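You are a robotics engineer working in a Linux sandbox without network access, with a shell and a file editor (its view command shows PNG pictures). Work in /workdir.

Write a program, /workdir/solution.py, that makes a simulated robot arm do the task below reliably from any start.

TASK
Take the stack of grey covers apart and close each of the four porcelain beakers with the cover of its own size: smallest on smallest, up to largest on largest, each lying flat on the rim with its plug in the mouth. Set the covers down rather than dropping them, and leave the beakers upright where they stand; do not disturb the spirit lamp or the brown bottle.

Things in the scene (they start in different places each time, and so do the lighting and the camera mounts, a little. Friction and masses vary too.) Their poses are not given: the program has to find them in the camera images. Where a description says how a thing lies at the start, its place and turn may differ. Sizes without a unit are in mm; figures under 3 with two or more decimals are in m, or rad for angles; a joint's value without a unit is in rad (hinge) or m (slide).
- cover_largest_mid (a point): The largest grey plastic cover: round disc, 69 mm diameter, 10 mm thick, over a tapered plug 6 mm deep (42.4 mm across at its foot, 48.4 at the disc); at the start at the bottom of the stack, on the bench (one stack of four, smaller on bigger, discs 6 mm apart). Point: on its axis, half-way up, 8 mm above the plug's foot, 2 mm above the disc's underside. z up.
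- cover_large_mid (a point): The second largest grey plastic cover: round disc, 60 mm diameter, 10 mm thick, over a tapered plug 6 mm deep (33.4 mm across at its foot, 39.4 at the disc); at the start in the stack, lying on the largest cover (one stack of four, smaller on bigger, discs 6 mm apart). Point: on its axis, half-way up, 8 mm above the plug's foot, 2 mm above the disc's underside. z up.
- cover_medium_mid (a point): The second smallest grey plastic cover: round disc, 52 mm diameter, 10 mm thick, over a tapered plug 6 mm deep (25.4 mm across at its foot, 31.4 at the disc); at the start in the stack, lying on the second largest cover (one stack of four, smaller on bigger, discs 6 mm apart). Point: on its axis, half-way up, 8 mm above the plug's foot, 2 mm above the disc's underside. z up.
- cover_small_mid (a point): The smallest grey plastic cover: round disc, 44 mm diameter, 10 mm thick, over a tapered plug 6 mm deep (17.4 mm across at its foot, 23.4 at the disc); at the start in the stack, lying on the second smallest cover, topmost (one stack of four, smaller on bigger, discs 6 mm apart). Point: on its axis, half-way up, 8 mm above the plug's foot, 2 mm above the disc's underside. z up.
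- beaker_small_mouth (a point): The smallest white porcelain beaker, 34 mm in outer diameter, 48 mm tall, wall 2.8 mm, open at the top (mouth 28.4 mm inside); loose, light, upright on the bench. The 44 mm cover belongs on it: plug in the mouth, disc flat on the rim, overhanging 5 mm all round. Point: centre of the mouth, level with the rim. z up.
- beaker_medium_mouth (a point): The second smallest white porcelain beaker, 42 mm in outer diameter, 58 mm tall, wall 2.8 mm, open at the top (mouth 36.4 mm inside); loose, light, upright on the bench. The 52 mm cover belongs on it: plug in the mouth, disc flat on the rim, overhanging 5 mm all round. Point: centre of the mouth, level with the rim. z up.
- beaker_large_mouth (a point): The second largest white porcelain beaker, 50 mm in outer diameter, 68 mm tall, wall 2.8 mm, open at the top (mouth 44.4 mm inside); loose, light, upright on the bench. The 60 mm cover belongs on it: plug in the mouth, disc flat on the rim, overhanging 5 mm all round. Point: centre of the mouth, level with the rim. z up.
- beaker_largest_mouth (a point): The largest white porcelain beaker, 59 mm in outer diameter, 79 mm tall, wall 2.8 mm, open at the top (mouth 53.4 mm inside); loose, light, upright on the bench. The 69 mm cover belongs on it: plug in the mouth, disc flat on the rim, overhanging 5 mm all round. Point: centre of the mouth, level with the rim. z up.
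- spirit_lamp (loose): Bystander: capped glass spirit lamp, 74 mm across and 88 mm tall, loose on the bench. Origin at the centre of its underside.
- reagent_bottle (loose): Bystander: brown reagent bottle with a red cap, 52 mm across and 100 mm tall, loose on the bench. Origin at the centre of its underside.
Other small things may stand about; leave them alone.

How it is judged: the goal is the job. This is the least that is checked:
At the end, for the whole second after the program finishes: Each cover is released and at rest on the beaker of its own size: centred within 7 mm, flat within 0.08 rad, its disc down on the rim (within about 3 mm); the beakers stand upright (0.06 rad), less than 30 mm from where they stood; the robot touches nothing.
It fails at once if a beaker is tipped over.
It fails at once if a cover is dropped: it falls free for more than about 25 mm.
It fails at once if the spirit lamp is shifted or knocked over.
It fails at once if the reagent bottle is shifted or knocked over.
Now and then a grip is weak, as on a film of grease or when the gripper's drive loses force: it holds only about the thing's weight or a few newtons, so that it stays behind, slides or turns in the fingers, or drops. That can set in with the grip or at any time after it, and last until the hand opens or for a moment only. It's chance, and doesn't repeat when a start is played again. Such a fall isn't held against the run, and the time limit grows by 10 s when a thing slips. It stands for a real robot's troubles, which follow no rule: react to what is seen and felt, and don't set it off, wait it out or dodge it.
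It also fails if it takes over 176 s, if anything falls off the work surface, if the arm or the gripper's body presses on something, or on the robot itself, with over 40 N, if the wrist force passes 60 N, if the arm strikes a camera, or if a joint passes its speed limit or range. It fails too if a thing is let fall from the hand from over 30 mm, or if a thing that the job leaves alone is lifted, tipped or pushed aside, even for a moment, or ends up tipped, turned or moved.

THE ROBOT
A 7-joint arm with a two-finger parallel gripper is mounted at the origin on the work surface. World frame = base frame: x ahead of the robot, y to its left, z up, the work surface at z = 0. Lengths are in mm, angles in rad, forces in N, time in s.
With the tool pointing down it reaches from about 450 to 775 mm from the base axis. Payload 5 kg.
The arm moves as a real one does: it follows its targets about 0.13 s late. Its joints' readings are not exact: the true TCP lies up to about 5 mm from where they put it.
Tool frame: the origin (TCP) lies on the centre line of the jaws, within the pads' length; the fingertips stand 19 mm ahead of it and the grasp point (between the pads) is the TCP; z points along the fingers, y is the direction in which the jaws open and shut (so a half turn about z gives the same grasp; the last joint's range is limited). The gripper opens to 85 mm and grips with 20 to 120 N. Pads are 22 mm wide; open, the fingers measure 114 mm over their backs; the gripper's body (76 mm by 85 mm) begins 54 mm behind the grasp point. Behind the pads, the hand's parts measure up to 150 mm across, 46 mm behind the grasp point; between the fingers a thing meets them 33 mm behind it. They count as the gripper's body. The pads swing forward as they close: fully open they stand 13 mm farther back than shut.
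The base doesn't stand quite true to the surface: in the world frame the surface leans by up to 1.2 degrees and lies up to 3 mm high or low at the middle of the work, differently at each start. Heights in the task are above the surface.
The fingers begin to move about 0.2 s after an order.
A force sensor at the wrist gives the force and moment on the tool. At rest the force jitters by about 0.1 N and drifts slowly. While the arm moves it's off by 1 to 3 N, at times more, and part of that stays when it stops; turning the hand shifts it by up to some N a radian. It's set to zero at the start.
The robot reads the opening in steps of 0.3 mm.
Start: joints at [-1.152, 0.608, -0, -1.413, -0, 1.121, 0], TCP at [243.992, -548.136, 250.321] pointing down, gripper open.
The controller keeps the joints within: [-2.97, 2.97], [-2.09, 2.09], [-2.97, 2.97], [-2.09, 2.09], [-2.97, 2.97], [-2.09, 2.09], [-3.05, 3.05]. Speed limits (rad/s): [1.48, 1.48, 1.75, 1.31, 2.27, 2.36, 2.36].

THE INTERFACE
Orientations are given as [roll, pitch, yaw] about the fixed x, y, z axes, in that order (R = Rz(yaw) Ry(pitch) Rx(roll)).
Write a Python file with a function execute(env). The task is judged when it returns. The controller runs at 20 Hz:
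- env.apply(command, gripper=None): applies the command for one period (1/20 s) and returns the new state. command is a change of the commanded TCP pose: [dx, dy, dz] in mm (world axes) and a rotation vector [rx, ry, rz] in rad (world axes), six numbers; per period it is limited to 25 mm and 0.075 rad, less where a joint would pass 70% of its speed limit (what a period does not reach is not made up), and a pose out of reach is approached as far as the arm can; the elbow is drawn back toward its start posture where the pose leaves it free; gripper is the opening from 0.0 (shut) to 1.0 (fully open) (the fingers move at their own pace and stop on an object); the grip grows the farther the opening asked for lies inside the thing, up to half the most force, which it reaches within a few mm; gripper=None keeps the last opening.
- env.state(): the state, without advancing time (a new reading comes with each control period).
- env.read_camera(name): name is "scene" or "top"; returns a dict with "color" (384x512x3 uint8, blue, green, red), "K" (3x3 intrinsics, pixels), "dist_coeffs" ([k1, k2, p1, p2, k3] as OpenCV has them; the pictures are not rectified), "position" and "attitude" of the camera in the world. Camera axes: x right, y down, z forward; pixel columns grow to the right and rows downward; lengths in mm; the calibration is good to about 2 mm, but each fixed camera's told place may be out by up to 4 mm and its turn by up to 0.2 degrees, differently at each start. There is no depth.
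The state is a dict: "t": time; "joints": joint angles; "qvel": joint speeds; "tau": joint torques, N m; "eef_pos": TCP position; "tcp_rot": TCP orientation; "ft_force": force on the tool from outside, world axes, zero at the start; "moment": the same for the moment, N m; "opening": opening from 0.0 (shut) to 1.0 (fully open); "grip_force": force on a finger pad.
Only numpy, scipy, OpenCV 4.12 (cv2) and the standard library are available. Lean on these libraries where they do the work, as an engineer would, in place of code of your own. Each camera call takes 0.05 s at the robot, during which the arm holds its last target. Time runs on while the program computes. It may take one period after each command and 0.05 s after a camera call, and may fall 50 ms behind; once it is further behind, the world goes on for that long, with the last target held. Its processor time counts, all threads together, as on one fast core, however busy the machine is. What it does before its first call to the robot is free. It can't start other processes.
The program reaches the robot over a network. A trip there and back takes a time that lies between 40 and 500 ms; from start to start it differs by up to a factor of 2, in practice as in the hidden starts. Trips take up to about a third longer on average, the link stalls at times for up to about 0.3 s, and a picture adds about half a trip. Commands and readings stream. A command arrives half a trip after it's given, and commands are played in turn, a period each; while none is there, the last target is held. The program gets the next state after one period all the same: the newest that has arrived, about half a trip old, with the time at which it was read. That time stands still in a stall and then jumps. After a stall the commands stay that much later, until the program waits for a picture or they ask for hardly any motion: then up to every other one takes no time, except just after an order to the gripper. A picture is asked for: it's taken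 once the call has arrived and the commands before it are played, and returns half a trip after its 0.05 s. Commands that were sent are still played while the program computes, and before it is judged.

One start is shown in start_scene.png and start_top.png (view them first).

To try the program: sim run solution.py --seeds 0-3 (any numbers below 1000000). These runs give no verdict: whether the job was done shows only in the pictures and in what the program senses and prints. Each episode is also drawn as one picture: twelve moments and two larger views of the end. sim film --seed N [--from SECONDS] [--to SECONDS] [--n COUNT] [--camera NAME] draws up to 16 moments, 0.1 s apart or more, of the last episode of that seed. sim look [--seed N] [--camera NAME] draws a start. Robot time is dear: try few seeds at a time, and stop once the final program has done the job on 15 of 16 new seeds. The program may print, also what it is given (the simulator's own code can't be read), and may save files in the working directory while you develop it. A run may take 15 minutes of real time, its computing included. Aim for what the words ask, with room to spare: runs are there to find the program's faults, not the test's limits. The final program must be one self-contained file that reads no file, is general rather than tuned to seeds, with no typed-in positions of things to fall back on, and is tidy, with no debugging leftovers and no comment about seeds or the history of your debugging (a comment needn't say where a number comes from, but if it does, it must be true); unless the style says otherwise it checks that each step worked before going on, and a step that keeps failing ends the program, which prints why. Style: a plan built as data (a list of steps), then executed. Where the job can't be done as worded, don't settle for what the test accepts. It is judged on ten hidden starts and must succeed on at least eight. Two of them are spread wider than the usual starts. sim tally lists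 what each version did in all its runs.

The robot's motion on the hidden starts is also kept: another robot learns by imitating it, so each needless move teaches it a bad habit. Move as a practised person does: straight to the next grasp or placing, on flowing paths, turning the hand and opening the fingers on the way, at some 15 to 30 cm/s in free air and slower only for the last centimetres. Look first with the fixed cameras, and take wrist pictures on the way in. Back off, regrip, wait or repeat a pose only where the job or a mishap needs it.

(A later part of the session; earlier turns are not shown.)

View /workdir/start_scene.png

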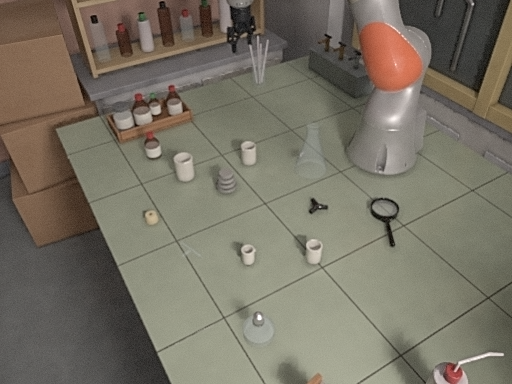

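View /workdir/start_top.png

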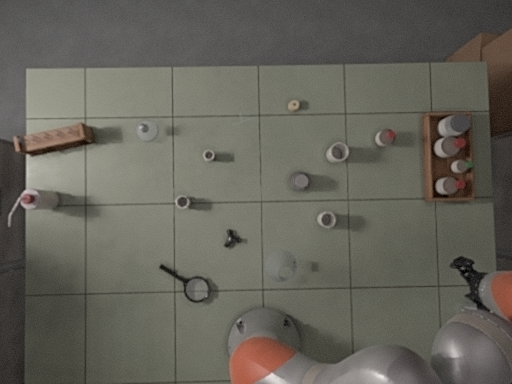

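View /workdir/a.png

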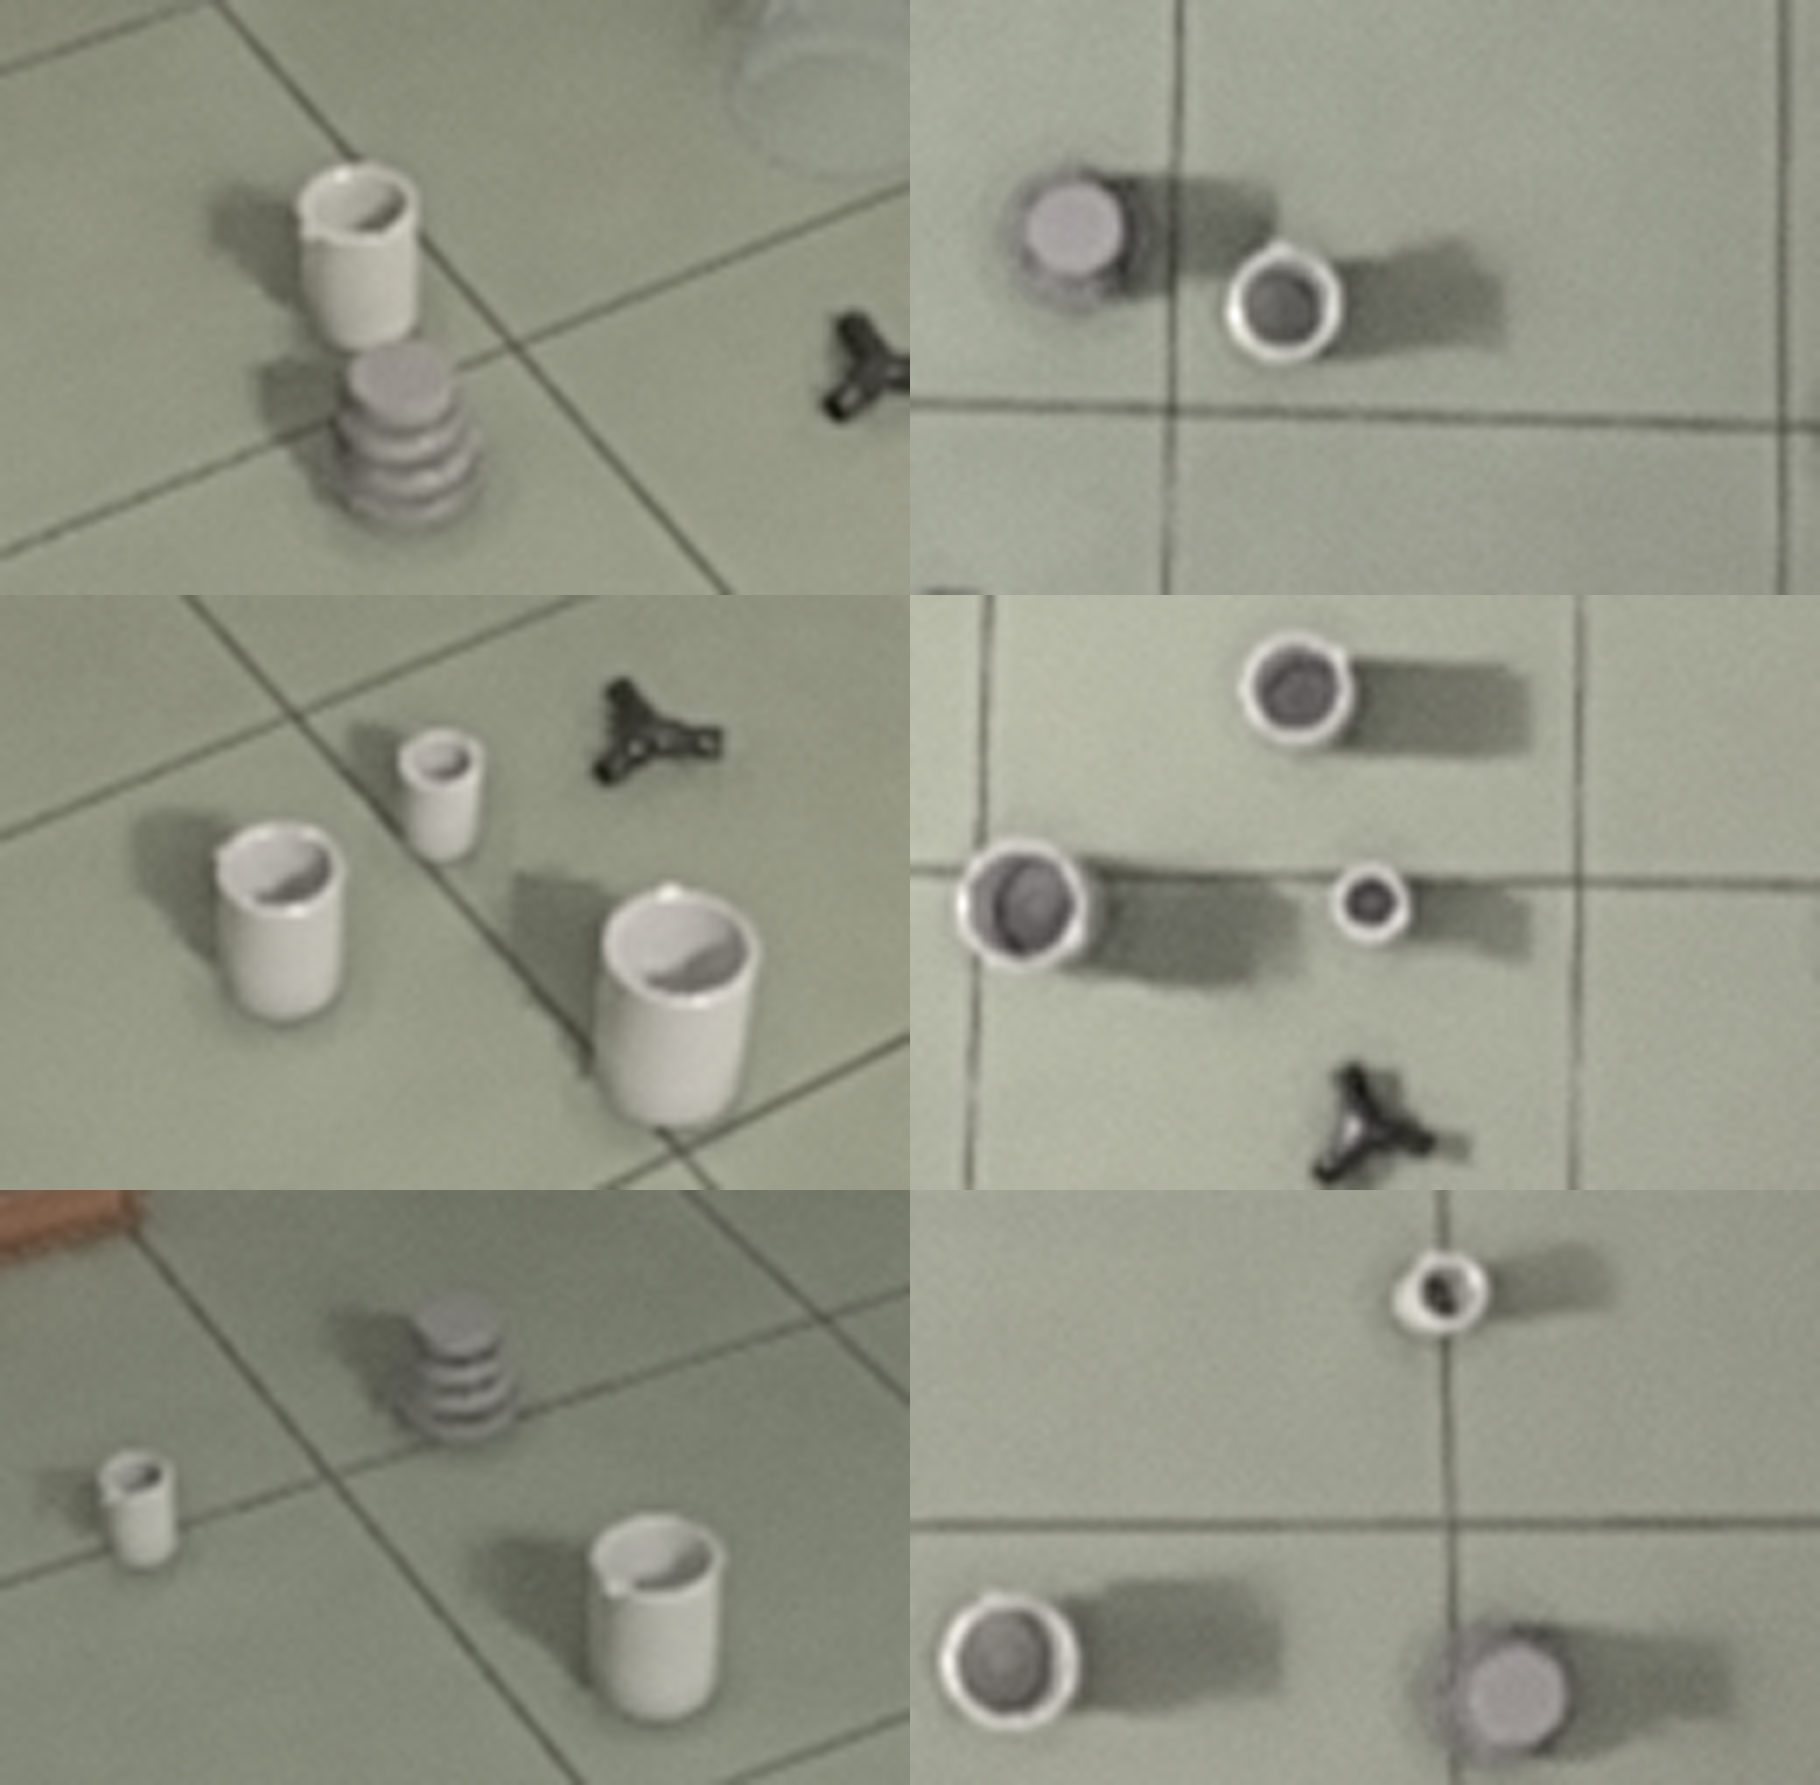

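```bash
cd /workdir; cat > v3.py <<'E'
import pickle,cv2,numpy as np
out=[]
for s in (0,1,5,6):
    d=pickle.load(open(f'data/s{s}.pkl','rb'))
    r=[]
    for n,(x,y) in zip(('scene','top'),((90,90),(110,90))):
        im=d[n][0]['color'].astype('f4')
        if s==0:
            e=(im-d[n][1]['color'])[150:300,150:350]/2**.5
            print(np.cov(e.reshape(-1,3).T).round(1), [np.corrcoef(e[:,:-k,1].ravel(),e[:,k:,1].ravel())[0,1].round(2) for k in (1,2,3)])
            c=e[...,1]-e[...,0]/2-e[...,2]/2;print(c.std(),[np.corrcoef(c[:,:-k].ravel(),c[:,k:].ravel())[0,1].round(2) for k in (1,2,3)])
        im=cv2.GaussianBlur(im,(0,0),.7)
        g=(im[...,1]-(im[...,0]+im[...,2])/2)/(im.mean(2)+5)
        r.append(cv2.resize((128+g[y:y+(220),x:x+320]*900).clip(0,255).astype('uint8'),None,fx=2,fy=2))
    out.append(np.hstack(r))
cv2.imwrite('a.png',np.vstack(out))
d=pickle.load(open(f'data/s4.pkl','rb'))
np.set_printoptions(linewidth=220)
im=np.mean([c['color'] for c in d['scene']],axis=0);print(im[240,300:334].T.round().astype(int))
im=np.mean([c['color'] for c in d['top']],axis=0);print(im[183,210:240].T.round().astype(int))
E
python3 v3.py
```

View /workdir/a.png

```text
[[6.2 6.1 6.1]
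 [6.1 6.2 6.1]
 [6.1 6.1 6.2]] [np.float64(-0.08), np.float64(-0.02), np.float64(-0.0)]
0.37452272 [np.float64(0.11), np.float64(0.09), np.float64(0.06)]
[[4.8 4.7 4.7]
 [4.7 4.8 4.7]
 [4.7 4.7 4.8]] [np.float64(-0.08), np.float64(-0.02), np.float64(0.01)]
0.3574066 [np.float64(0.07), np.float64(0.05), np.float64(0.04)]
[[ 70  76  87  91  84 102 110 112 120 132 140 150 153 160 164 170 172 175 177 180 182 184 184 185 182 184 162 136 129 134 136 135 132 137]
 [ 84  90 101 105  98 117 125 126 134 144 152 161 163 170 174 179 181 184 186 189 191 193 193 194 193 196 176 152 147 154 156 155 153 157]
 [ 82  88  99 104  96 116 124 126 134 146 154 163 166 173 177 182 184 187 190 192 194 196 196 197 195 197 176 152 145 150 153 152 150 154]]
[[117 118 116 116 114 113 121 148 140  97  65  54  64  72  72  66  65  68  71  69  76 114 132  88  55  54  66  66  68  70]
 [130 131 130 128 127 124 130 155 146 100  67  56  65  73  72  67  66  68  72  70  77 116 134  93  61  61  74  73  77  78]
 [128 129 128 126 125 123 130 156 147 103  69  58  68  75  74  69  68  71  74  73  80 118 136  94  61  61  73  73  76  78]]
```

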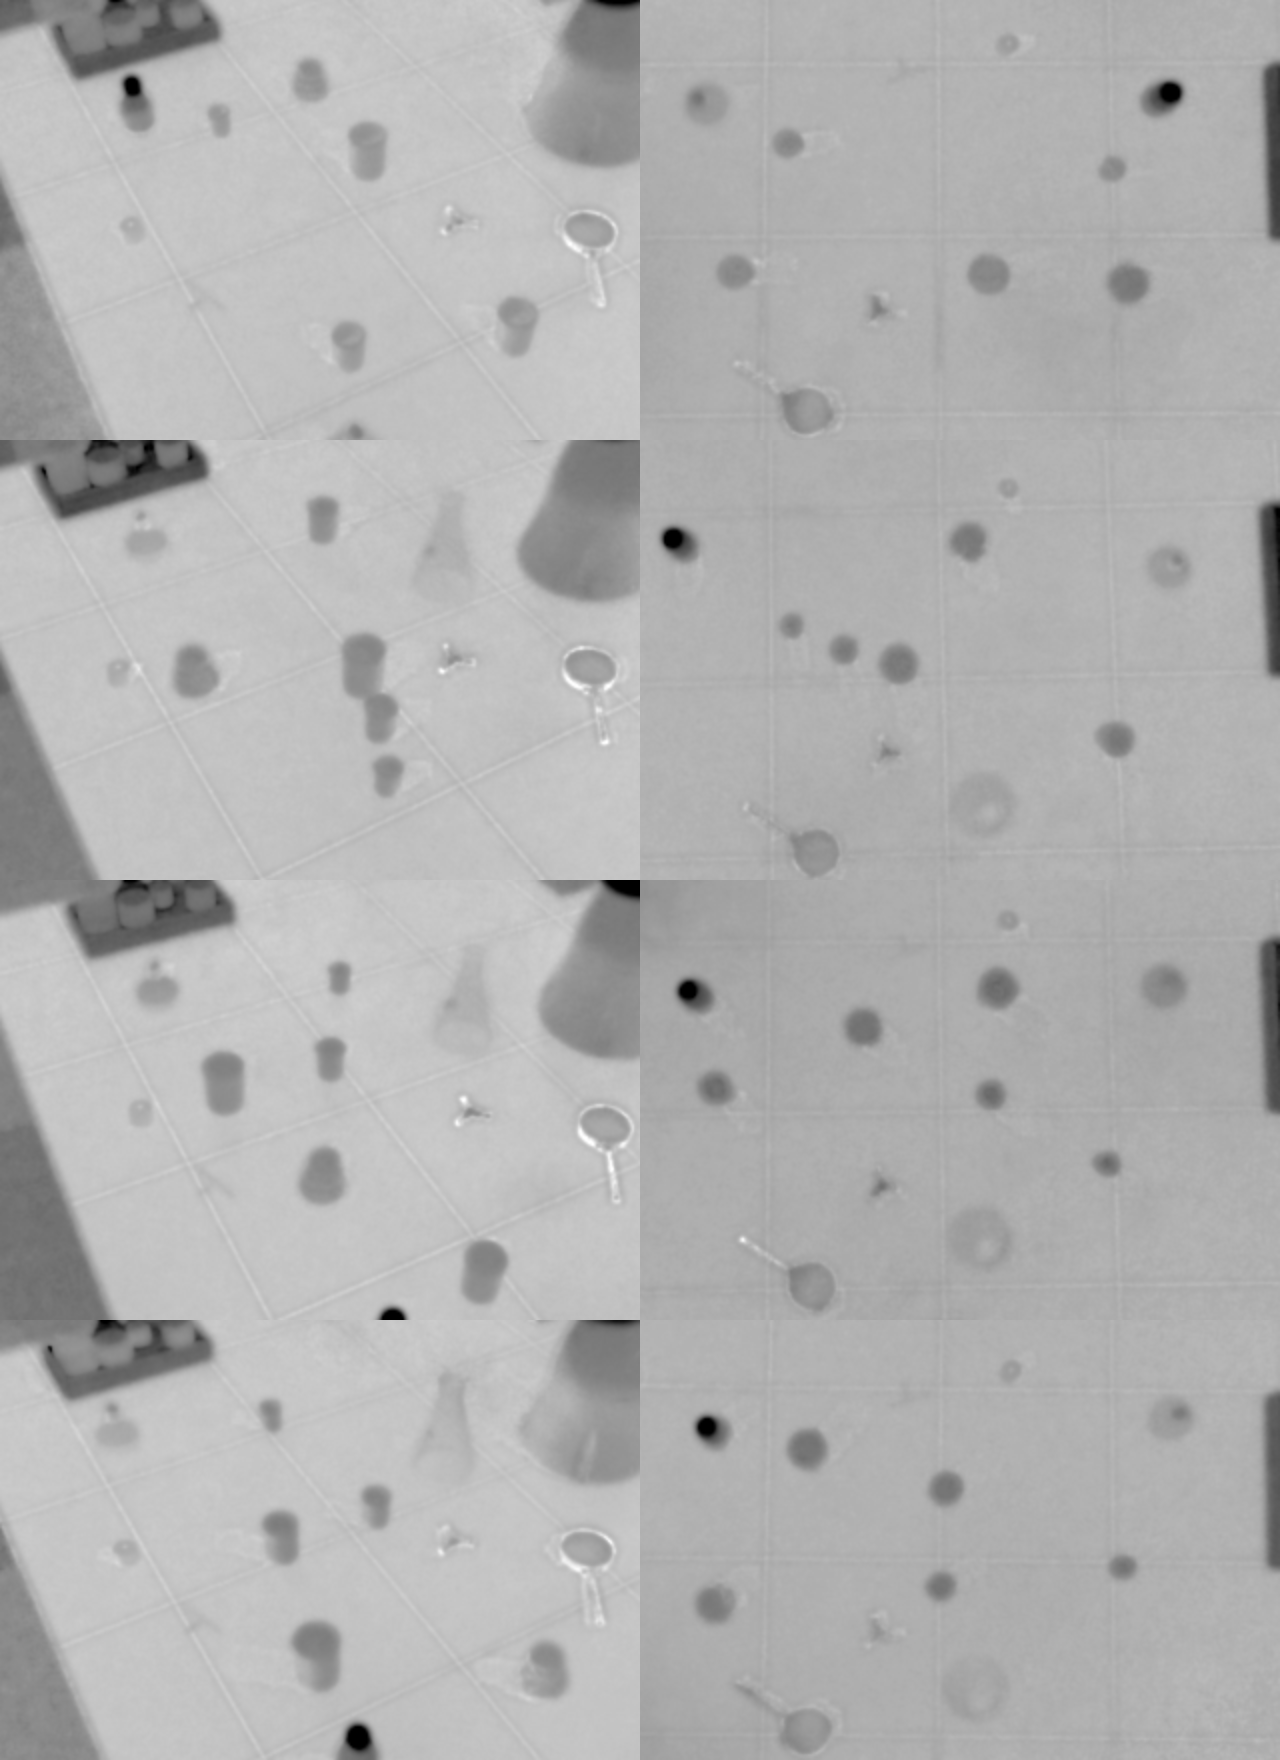

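```bash
cd /workdir; cat > vis.py <<'E'
from dataclasses import dataclass
import cv2
import numpy as np
from scipy import ndimage
from scipy.optimize import linear_sum_assignment
from scipy.spatial.transform import Rotation

cv2.setNumThreads(0)
UP = np.array([0.0, 0.0, 1.0])
NAMES = ("small", "medium", "large", "largest")
COVER_D = (44.0, 52.0, 60.0, 69.0)
BEAKER_D = (34.0, 42.0, 50.0, 59.0)
BEAKER_H = (48.0, 58.0, 68.0, 79.0)
DISC, PLUG, WALL = 10.0, 6.0, 2.8
COVER_H = DISC + PLUG
SHAPE=dict(lip=1.0,wall=3.5,foot=3.,side=0.,sig=.55,sharp=.3,csig=1.2)

def turn(rotvec):
    return cv2.Rodrigues(np.asarray(rotvec, float))[0]

@dataclass
class Drum:
    """A cylinder hanging down from the centre of its top face."""
    top: np.ndarray
    radius: float
    height: float
    bore: float = 0.0
    axis: np.ndarray = None

def beaker_shape(k, mouth):
    r = BEAKER_D[k] / 2
    return [Drum(mouth, r, BEAKER_H[k], r + SHAPE['lip']- SHAPE['wall'])]

def cover_shape(k, top, axis=UP):
    r = COVER_D[k] / 2
    return [Drum(top - DISC * axis, r - 11.5, PLUG, axis=axis), Drum(top, r, DISC, axis=axis)]

def stack_shape(top, first=0):
    return [d for k in range(3, first - 1, -1) for d in cover_shape(k, top - (k - first) * COVER_H * UP)[1:]]

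class View:
    def __init__(self, name, shot):
        self.name = name
        self.K = np.asarray(shot["K"], float)
        self.dist = np.asarray(shot["dist_coeffs"], float)
        self.eye = np.asarray(shot["position"], float)
        self.R = Rotation.from_euler("xyz", shot["attitude"]).as_matrix()
        self.color=shot['color']
        b, g, r = cv2.split(shot["color"].astype(np.float32))
        self.light = 0.114 * b + 0.587 * g + 0.299 * r
        soft = cv2.GaussianBlur(self.light, (0, 0), SHAPE['csig'])
        green = g - (r + b) / 2
        x, y = np.meshgrid(np.linspace(350, 800, 25), np.linspace(-400, 400, 40))
        u, v = self.pixel_index(np.c_[x.ravel(), y.ravel(), 0 * x.ravel()])
        bench = np.median(green[v, u] / soft[v, u])
        self.ungreen = soft - green / bench
        self.foreign = cv2.GaussianBlur(self.ungreen / (soft + 3), (0, 0), 0.6)

    def project(self, points, error=np.zeros(7)):
        p = (np.atleast_2d(points) - self.eye - error[:3]) @ (turn(error[3:6]) @ self.R)
        xy = p[:, :2] / p[:, 2:]
        ...
        uv = cv2.projectPoints(p, np.zeros(3), np.zeros(3), self.K, self.dist)[0][:, 0]
        return uv + error[6] * (uv - self.K[:2, 2])

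    def pixel_index(self, points):
        h, w = self.light.shape
        return np.clip(np.rint(self.project(points)), 0, [w - 1, h - 1]).astype(int).T

    def rays(self, uv):
        xy = cv2.undistortPoints(np.asarray(uv, float).reshape(-1, 1, 2), self.K, self.dist)[:, 0]
        return np.c_[xy, np.ones(len(xy))] @ self.R.T

    def at_height(self, uv, z):
        d = self.rays(uv)
        return self.eye + d * (z - self.eye[2]) / d[:, 2:]

class Patch:
    FINE = 2
    def __init__(self, view, drums, margin):
        self.view = view
        a = np.linspace(0, 2 * np.pi, 12, endpoint=False)
        ring = np.c_[np.cos(a), np.sin(a), 0 * a]
        uv = view.project(np.vstack([d.top + d.radius * ring - h * UP for d in drums for h in (0, d.height)]))
        size = np.array(view.light.shape[::-1])
        lo = np.clip(np.floor(uv.min(0) - margin), 0, size - 4).astype(int)
        hi = np.clip(np.ceil(uv.max(0) + margin + 1), lo + 4, size).astype(int)
        self.lo=lo
        self.window = np.s_[lo[1]:hi[1], lo[0]:hi[0]]
        self.coarse = [np.arange(a, b) for a, b in zip(lo, hi)]
        self.fine = [a - 0.5 + (np.arange((b - a) * self.FINE) + 0.5) / self.FINE for a, b in zip(lo, hi)]
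        u, v = np.meshgrid(*self.fine)
        self.grid = u.shape
        self.rays = view.rays(np.c_[u.ravel(), v.ravel()]).T.astype(np.float32)
        self.mm = np.linalg.norm(drums[-1].top - view.eye) / view.K[0, 0]
        self.sharp = [(1 + SHAPE['sharp']) * a - SHAPE['sharp'] * b for a, b in zip(self.kernel(SHAPE['sig']), self.kernel(1.4))]
        self.soft = self.kernel(np.hypot(SHAPE['sig'],SHAPE['csig']))

    def kernel(self, sigma):
        ks = [np.exp(-0.5 * ((c[:, None] - f) / sigma) ** 2) for c, f in zip(self.coarse, self.fine)]
        return [(k / k.sum(1, keepdims=True)).astype(np.float32) for k in ks]

    def blur(self, layers, kernel):
        img = kernel[1] @ np.reshape(layers, (-1, *self.grid)) @ kernel[0].T
        return img.reshape(len(img), -1)

    def draw(self, drums):
        """Shading layers, and the share of each ray left to the background."""
        def inside(radius, p):
            return np.clip(0.5 + (radius - np.hypot(*p)) * self.FINE / self.mm, 0, 1)
        layers, free = [], np.ones(self.rays.shape[1], np.float32)
        for d in reversed(drums):
            frame = np.eye(3) if d.axis is None else turn(np.cross(UP, d.axis))
            o = ((self.view.eye - d.top) @ frame).astype(np.float32)
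            ray = frame.T.astype(np.float32) @ self.rays
            slope = ray[:2] / -ray[2]
            top = o[:2, None] + o[2] * slope
            steep = (slope ** 2).sum(0) + 1e-9
            nearest = -(top * slope).sum(0) / steep
            def body(r,h0,h1): return inside(r, top + slope * np.clip(nearest, h0,h1))
            x, y = top / d.radius
            s = (x * slope[1] - y * slope[0]) / np.sqrt(steep)
            if d.bore:
                f=SHAPE['foot']; r=d.radius+SHAPE['side']
                face = inside(d.radius+SHAPE['lip'], top)
                whole = np.maximum.reduce([face, body(r,0,d.height-f),body(r-f,0,d.height)])
                hole = inside(d.bore, top)
                floor = hole * inside(d.bore, top + slope * (d.height - WALL))
                parts = [(face - hole, (x, y)), (hole - floor, (x, y,x*y,x*x,y*y)), (floor, ()),
                         (whole - face, (s, s * s,s**3, nearest / d.height if steep.mean()>.2 else 0*s))]
            else:
                face = inside(d.radius, top)
                whole = np.maximum(face,body(d.radius,0,d.height))
                parts = [(face, (x, y)), (whole - face, (s, s * s))]
            for mask, shades in parts:
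                mask = mask * free
                layers += [mask] + [mask * shade for shade in shades]
            free = free * (1 - whole)
        return np.array(layers, np.float32), free

def match(view, drums, reach):
    """Best shift (pixels) of the drums' outline over what is not bench, and its mismatch."""
    patch = Patch(view, drums, 3)
    outline = 1 - patch.blur(patch.draw(drums)[1], patch.soft).reshape(view.light[patch.window].shape)
    rows, cols = patch.window
    seen = np.pad(np.clip(view.foreign,0,1), reach)[rows.start:rows.stop + 2 * reach, cols.start:cols.stop + 2 * reach]
    cost = cv2.matchTemplate(seen, outline.astype(np.float32), cv2.TM_SQDIFF) / outline.sum()
    v, u = np.unravel_index(cost.argmin(), cost.shape)
    return np.array([u - reach, v - reach], float), cost.min()

def slide(view, point, shift):
    """The point moved across the line of sight so that its image shifts by so many pixels."""
    depth = (point - view.eye) @ view.R[:, 2]
    return view.eye + depth * view.rays(view.project(point) + shift)[0]

def fit(view, shape, point, others=(), dbg=None):
    patch = Patch(view, shape(point), 4)
    light = view.light[patch.window].ravel()
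    ungreen = view.ungreen[patch.window].ravel()
    hats = [np.maximum(0, 1 - np.abs(c - np.linspace(c[0], c[-1], n)[:, None]) * (n - 1) / (c[-1] - c[0]))
            for c in patch.coarse for n in [len(c) // 5 + 2]]
    ground = np.kron(hats[1], hats[0]).astype(np.float32)
    use = np.ones_like(light)
    if others:
        use = (patch.blur(patch.draw(others)[1], patch.soft)[0] > 0.9).astype(np.float32)
    def residual(shift, weight):
        layers, free = patch.draw(shape(slide(view, point, shift)))
        A = np.vstack([patch.blur(layers, patch.sharp), ground * patch.blur(free, patch.sharp)]).astype(float)
        Aw = A * weight[0]
        base=np.median(light)
        c = np.linalg.solve(Aw @ A.T + 0.02 * np.eye(len(A)), Aw @ light)
        B = np.vstack([patch.blur(c[:len(layers)].astype(np.float32) @ layers, patch.soft), np.ones_like(light)])
        Bw = B * weight[1]
        e = np.linalg.solve(Bw @ B.T + 1e-6 * np.eye(2), Bw @ ungreen)
        if dbg is not None: dbg[:]=[a.reshape(view.light[patch.window].shape) for a in (light,c@A,128+3*use*(light-c@A),ungreen,128+3*use*(ungreen-e@B))]
        return np.array([(light - c @ A) / 4, (ungreen - e @ B) / 8])
    shift, weight = np.zeros(2), np.array([use, use])
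    for _ in range(10):
        r = residual(shift, weight)
        J = np.array([(residual(shift + h, weight) - r).ravel() / 0.15 for h in 0.15 * np.eye(2)])
        Jw = J * weight.ravel()
        step = np.clip(-np.linalg.solve(Jw @ J.T + np.eye(2), Jw @ r.ravel()), -1, 1)
        shift += step
        weight = use / (1 + (r / 2) ** 2)
        if np.abs(step).max() < 0.03:
            break
    return view.project(point)[0] + shift, (use*np.log1p((r/2)**2)).sum(1)/use.sum(),_

def spots(top):
    depth = cv2.distanceTransform((top.foreign > 0.45).astype(np.uint8), cv2.DIST_L2, 5)
    depth = cv2.GaussianBlur(depth, (0, 0), 1)
    v, u = np.nonzero((depth == ndimage.maximum_filter(depth, 9)) & (depth > 2) & (depth < 16))
    uv = np.c_[u, v].astype(float)
    p = top.at_height(uv, 40)
    r = np.hypot(p[:, 0], p[:, 1])
    return uv[(r > 380) & (r < 850) & (p[:, 0] > 200)]

def survey(top, scene):
    kinds = [(lambda p, k=k: beaker_shape(k, p), BEAKER_H[k], BEAKER_H[k]/2) for k in range(4)] + [(stack_shape, 4 * COVER_H,20)]
    uvs = spots(top)
    cost = np.zeros((5, len(uvs))); found = {}
    for i, (shape, height,mid) in enumerate(kinds):
        for j, uv in enumerate(uvs):
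            p = top.at_height(uv, mid)[0] + (height-mid) * UP
            shift, a = match(top, shape(p), 2)
            p = top.at_height(top.project(p) + shift, height)[0]
            shift, b = match(scene, shape(p), 7)
            cost[i, j] = a + b
            found[i, j] = p, slide(scene, p, shift)
    rows, cols = linear_sum_assignment(cost)
    return kinds,cost,[found[i, j] for i, j in zip(rows, cols)],cols
E
cat > t1.py <<'E'
import pickle,time,sys
from vis import *
np.set_printoptions(linewidth=200,precision=2,suppress=True)
rows=[]
for s in range(8):
    d=pickle.load(open(f'data/s{s}.pkl','rb'))
    t=time.process_time()
    top,scene=View('top',d['top'][0]),View('scene',d['scene'][0])
    kinds,cost,f,cols=survey(top,scene)
    print(s,time.process_time()-t,cols);
    if s in(0,1,6):print(cost)
    row=[]
    for i in range(5):
        o=[]
        for j,v in enumerate((top,scene)):
            dbg=[]
            others=[dd for m in range(5) if m!=i for dd in kinds[m][0](f[m][j])]
            uv,c,n=fit(v,kinds[i][0],f[i][j],others,dbg);o.append((uv,c,n))
            im=np.zeros((52,5*38));x=np.hstack(dbg)[:52,:190];im[:x.shape[0],:x.shape[1]]=x;row.append(im)
        a,b=top.rays(o[0][0])[0],scene.rays(o[1][0])[0]
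        l=np.linalg.lstsq(np.c_[a,-b],scene.eye-top.eye,rcond=None)[0]
        pa,pb=top.eye+l[0]*a,scene.eye+l[1]*b
        print('  ',i,cost[i,cols[i]].round(2),pa-[0,0,kinds[i][1]],(pb-pa)[0].round(2),o[0][1:],o[1][1:])
    rows.append(np.vstack([np.hstack(row[i:i+2]) for i in range(0,10,2)]))
    print(time.process_time()-t)
cv2.imwrite('a.png',cv2.resize(np.vstack([rows[0],rows[6]]).clip(0,255).astype('uint8'),None,fx=4,fy=4,interpolation=0))
E
OPENBLAS_NUM_THREADS=1 python3 t1.py
```

View /workdir/a.png

```text
0 0.17199387599999993 [3 2 0 5 6]
[[1.37 0.62 0.24 0.2  0.54 1.05 1.14 1.09 1.03 1.08]
 [0.62 0.44 0.26 0.44 0.27 0.63 0.51 1.14 1.04 1.06]
 [0.2  0.46 0.49 0.74 0.3  0.31 0.23 1.18 1.14 1.14]
 [0.15 0.58 0.8  1.02 0.53 0.22 0.29 1.24 1.18 1.14]
 [0.2  0.5  0.72 0.92 0.56 0.25 0.16 1.21 1.25 1.2 ]]
   0 0.2 [ 592.58 -289.34    8.2 ] -7.77 (array([0.29, 0.22]), 5) (array([0.23, 0.18]), 3)
   1 0.26 [636.95 253.22  17.  ] -5.94 (array([0.4 , 0.29]), 3) (array([0.33, 0.32]), 8)
   2 0.2 [ 708.4  -369.63   24.67] -4.46 (array([0.32, 1.06]), 6) (array([0.65, 1.18]), 4)
   3 0.22 [417.13 -78.18  10.06] -6.4 (array([0.33, 0.3 ]), 3) (array([0.28, 0.28]), 1)
   4 0.16 [ 401.42 -313.5     9.14] -6.68 (array([0.21, 0.24]), 3) (array([0.23, 0.15]), 3)
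0.38162317700000004
1 0.1604608919999999 [3 4 1 5 0]
[[1.18 1.28 0.64 0.11 0.37 1.63 0.68 0.95 1.4 ]
 [0.42 0.5  0.72 0.31 0.16 0.79 0.17 1.02 1.38]
 [0.15 0.09 0.79 0.62 0.3  0.32 0.09 1.13 1.31]
 [0.23 0.19 0.91 0.84 0.55 0.17 0.31 1.27 1.27]
 [0.1  0.22 0.75 0.85 0.59 0.17 0.23 1.24 1.28]]
   0 0.11 [568.15 263.48   4.09] 7.29 (array([0.42, 0.28]), 3) (array([0.36, 0.34]), 5)
   1 0.16 [525.03 174.78   4.23] 7.58 (array([0.27, 0.25]), 3) (array([0.39, 0.35]), 9)
   2 0.09 [712.05 449.96  10.28] 7.22 (array([0.3 , 1.05]), 9) (array([0.74, 1.56]), 8)
   3 0.17 [497.8   81.5    4.77] 8.3 (array([0.37, 0.23]), 3) (array([0.42, 0.32]), 1)
   4 0.1 [712.32 -43.73  -1.18] 7.4 (array([0.3 , 0.27]), 1) (array([0.33, 0.19]), 3)
0.448986082
2 0.14572396499999996 [5 4 2 6 3]
   0 0.14 [447.22 -59.18  -5.08] -7.89 (array([0.46, 0.29]), 3) (array([0.3 , 0.25]), 1)
   1 0.1 [ 563.61 -127.01   -6.67] -8.78 (array([0.31, 0.38]), 3) (array([0.23, 0.23]), 1)
   2 0.07 [621.01 167.55   1.25] -8.92 (array([0.32, 0.45]), 3) (array([0.31, 0.39]), 3)
   3 0.06 [ 374.63 -222.21  -11.27] -7.71 (array([0.29, 0.31]), 1) (array([0.29, 0.3 ]), 3)
   4 0.08 [563.94 319.96   5.01] -6.01 (array([0.27, 0.29]), 1) (array([0.36, 0.26]), 5)
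0.32484920399999995
3 0.15304782799999983 [3 4 5 2 6]
   0 0.09 [555.83  57.24  -1.46] -1.22 (array([0.32, 0.23]), 1) (array([0.42, 0.33]), 3)
   1 0.1 [537.25 220.44   1.16] -1.32 (array([0.25, 0.26]), 1) (array([0.46, 0.36]), 1)
   2 0.07 [ 507.08 -244.66   -6.28] -1.77 (array([0.32, 0.22]), 1) (array([0.34, 0.25]), 3)
   3 0.09 [636.01 -74.5   -1.67] -2.35 (array([0.29, 0.33]), 1) (array([0.25, 0.33]), 3)
   4 0.11 [463.14 -79.97  -5.02] -0.51 (array([0.26, 0.21]), 1) (array([0.26, 0.19]), 1)
0.2873802969999999
4 0.1405502639999998 [5 1 3 4 6]
   0 0.1 [465.5  102.83  12.55] -0.8 (array([0.45, 0.26]), 1) (array([0.33, 0.22]), 5)
   1 0.07 [ 704.3  -107.75   10.1 ] -1.19 (array([0.31, 0.24]), 1) (array([0.19, 0.22]), 3)
   2 0.09 [568.63 140.4   13.29] -1.19 (array([0.28, 0.31]), 3) (array([0.31, 0.35]), 1)
   3 0.1 [462.08 268.82  15.34] 0.01 (array([0.48, 0.34]), 1) (array([0.41, 0.46]), 3)
   4 0.12 [ 451.37 -160.36   14.78] 0.67 (array([0.24, 0.23]), 1) (array([0.27, 0.17]), 1)
0.29740230499999987
5 0.14594956600000009 [6 5 4 1 3]
   0 0.07 [ 385.97 -276.45    0.29] 4.7 (array([0.3 , 0.24]), 3) (array([0.24, 0.17]), 3)
   1 0.08 [504.49 -82.57   2.99] 3.43 (array([0.4 , 0.27]), 3) (array([0.3 , 0.29]), 3)
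   2 0.06 [520.89 374.79  12.65] 1.88 (array([0.42, 0.45]), 9) (array([0.44, 0.38]), 3)
   3 0.06 [681.73 -96.32   1.3 ] 2.86 (array([0.33, 0.44]), 9) (array([0.2, 0.3]), 3)
   4 0.07 [624.41 131.97   7.41] 3.46 (array([0.21, 0.31]), 3) (array([0.21, 0.19]), 5)
0.39852681300000015
6 0.14845681399999977 [4 5 1 2 3]
[[0.54 1.07 1.37 1.09 0.1  0.52 0.92 0.9 ]
 [0.55 0.31 0.74 0.33 0.21 0.16 0.38 1.04]
 [0.64 0.09 0.26 0.1  0.5  0.21 0.24 1.15]
 [0.8  0.28 0.13 0.23 0.81 0.46 0.37 1.28]
 [0.66 0.28 0.19 0.22 0.7  0.44 0.24 1.23]]
   0 0.1 [ 470.25 -310.72   -1.6 ] 2.14 (array([0.34, 0.22]), 1) (array([0.38, 0.25]), 5)
   1 0.16 [434.47  -2.83   2.09] 2.74 (array([0.36, 0.31]), 3) (array([0.36, 0.37]), 5)
   2 0.09 [692.23 383.28  14.69] 2.67 (array([0.24, 1.02]), 7) (array([0.79, 1.39]), 2)
   3 0.13 [661.93 222.54   1.33] 1.18 (array([0.26, 0.39]), 3) (array([0.43, 0.67]), 1)
   4 0.22 [600.46 -11.84   6.91] 1.23 (array([0.28, 0.54]), 4) (array([0.65, 0.71]), 3)
0.3844444949999999
7 0.14185344499999974 [2 4 6 0 3]
   0 0.27 [691.5  200.26  22.98] -7.94 (array([0.41, 0.51]), 3) (array([0.57, 0.66]), 6)
   1 0.29 [529.45 -56.41  12.85] -10.49 (array([0.53, 0.6 ]), 9) (array([0.49, 0.5 ]), 9)
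   2 0.23 [ 475.25 -354.98    9.25] -9.69 (array([0.46, 0.55]), 6) (array([0.45, 0.5 ]), 9)
   3 0.18 [ 736.56 -377.98   12.86] -5.96 (array([0.39, 1.12]), 7) (array([0.71, 1.21]), 7)
   4 0.14 [564.17  46.76   7.78] -7.21 (array([0.24, 0.26]), 3) (array([0.34, 0.34]), 3)
0.41952065199999966
```

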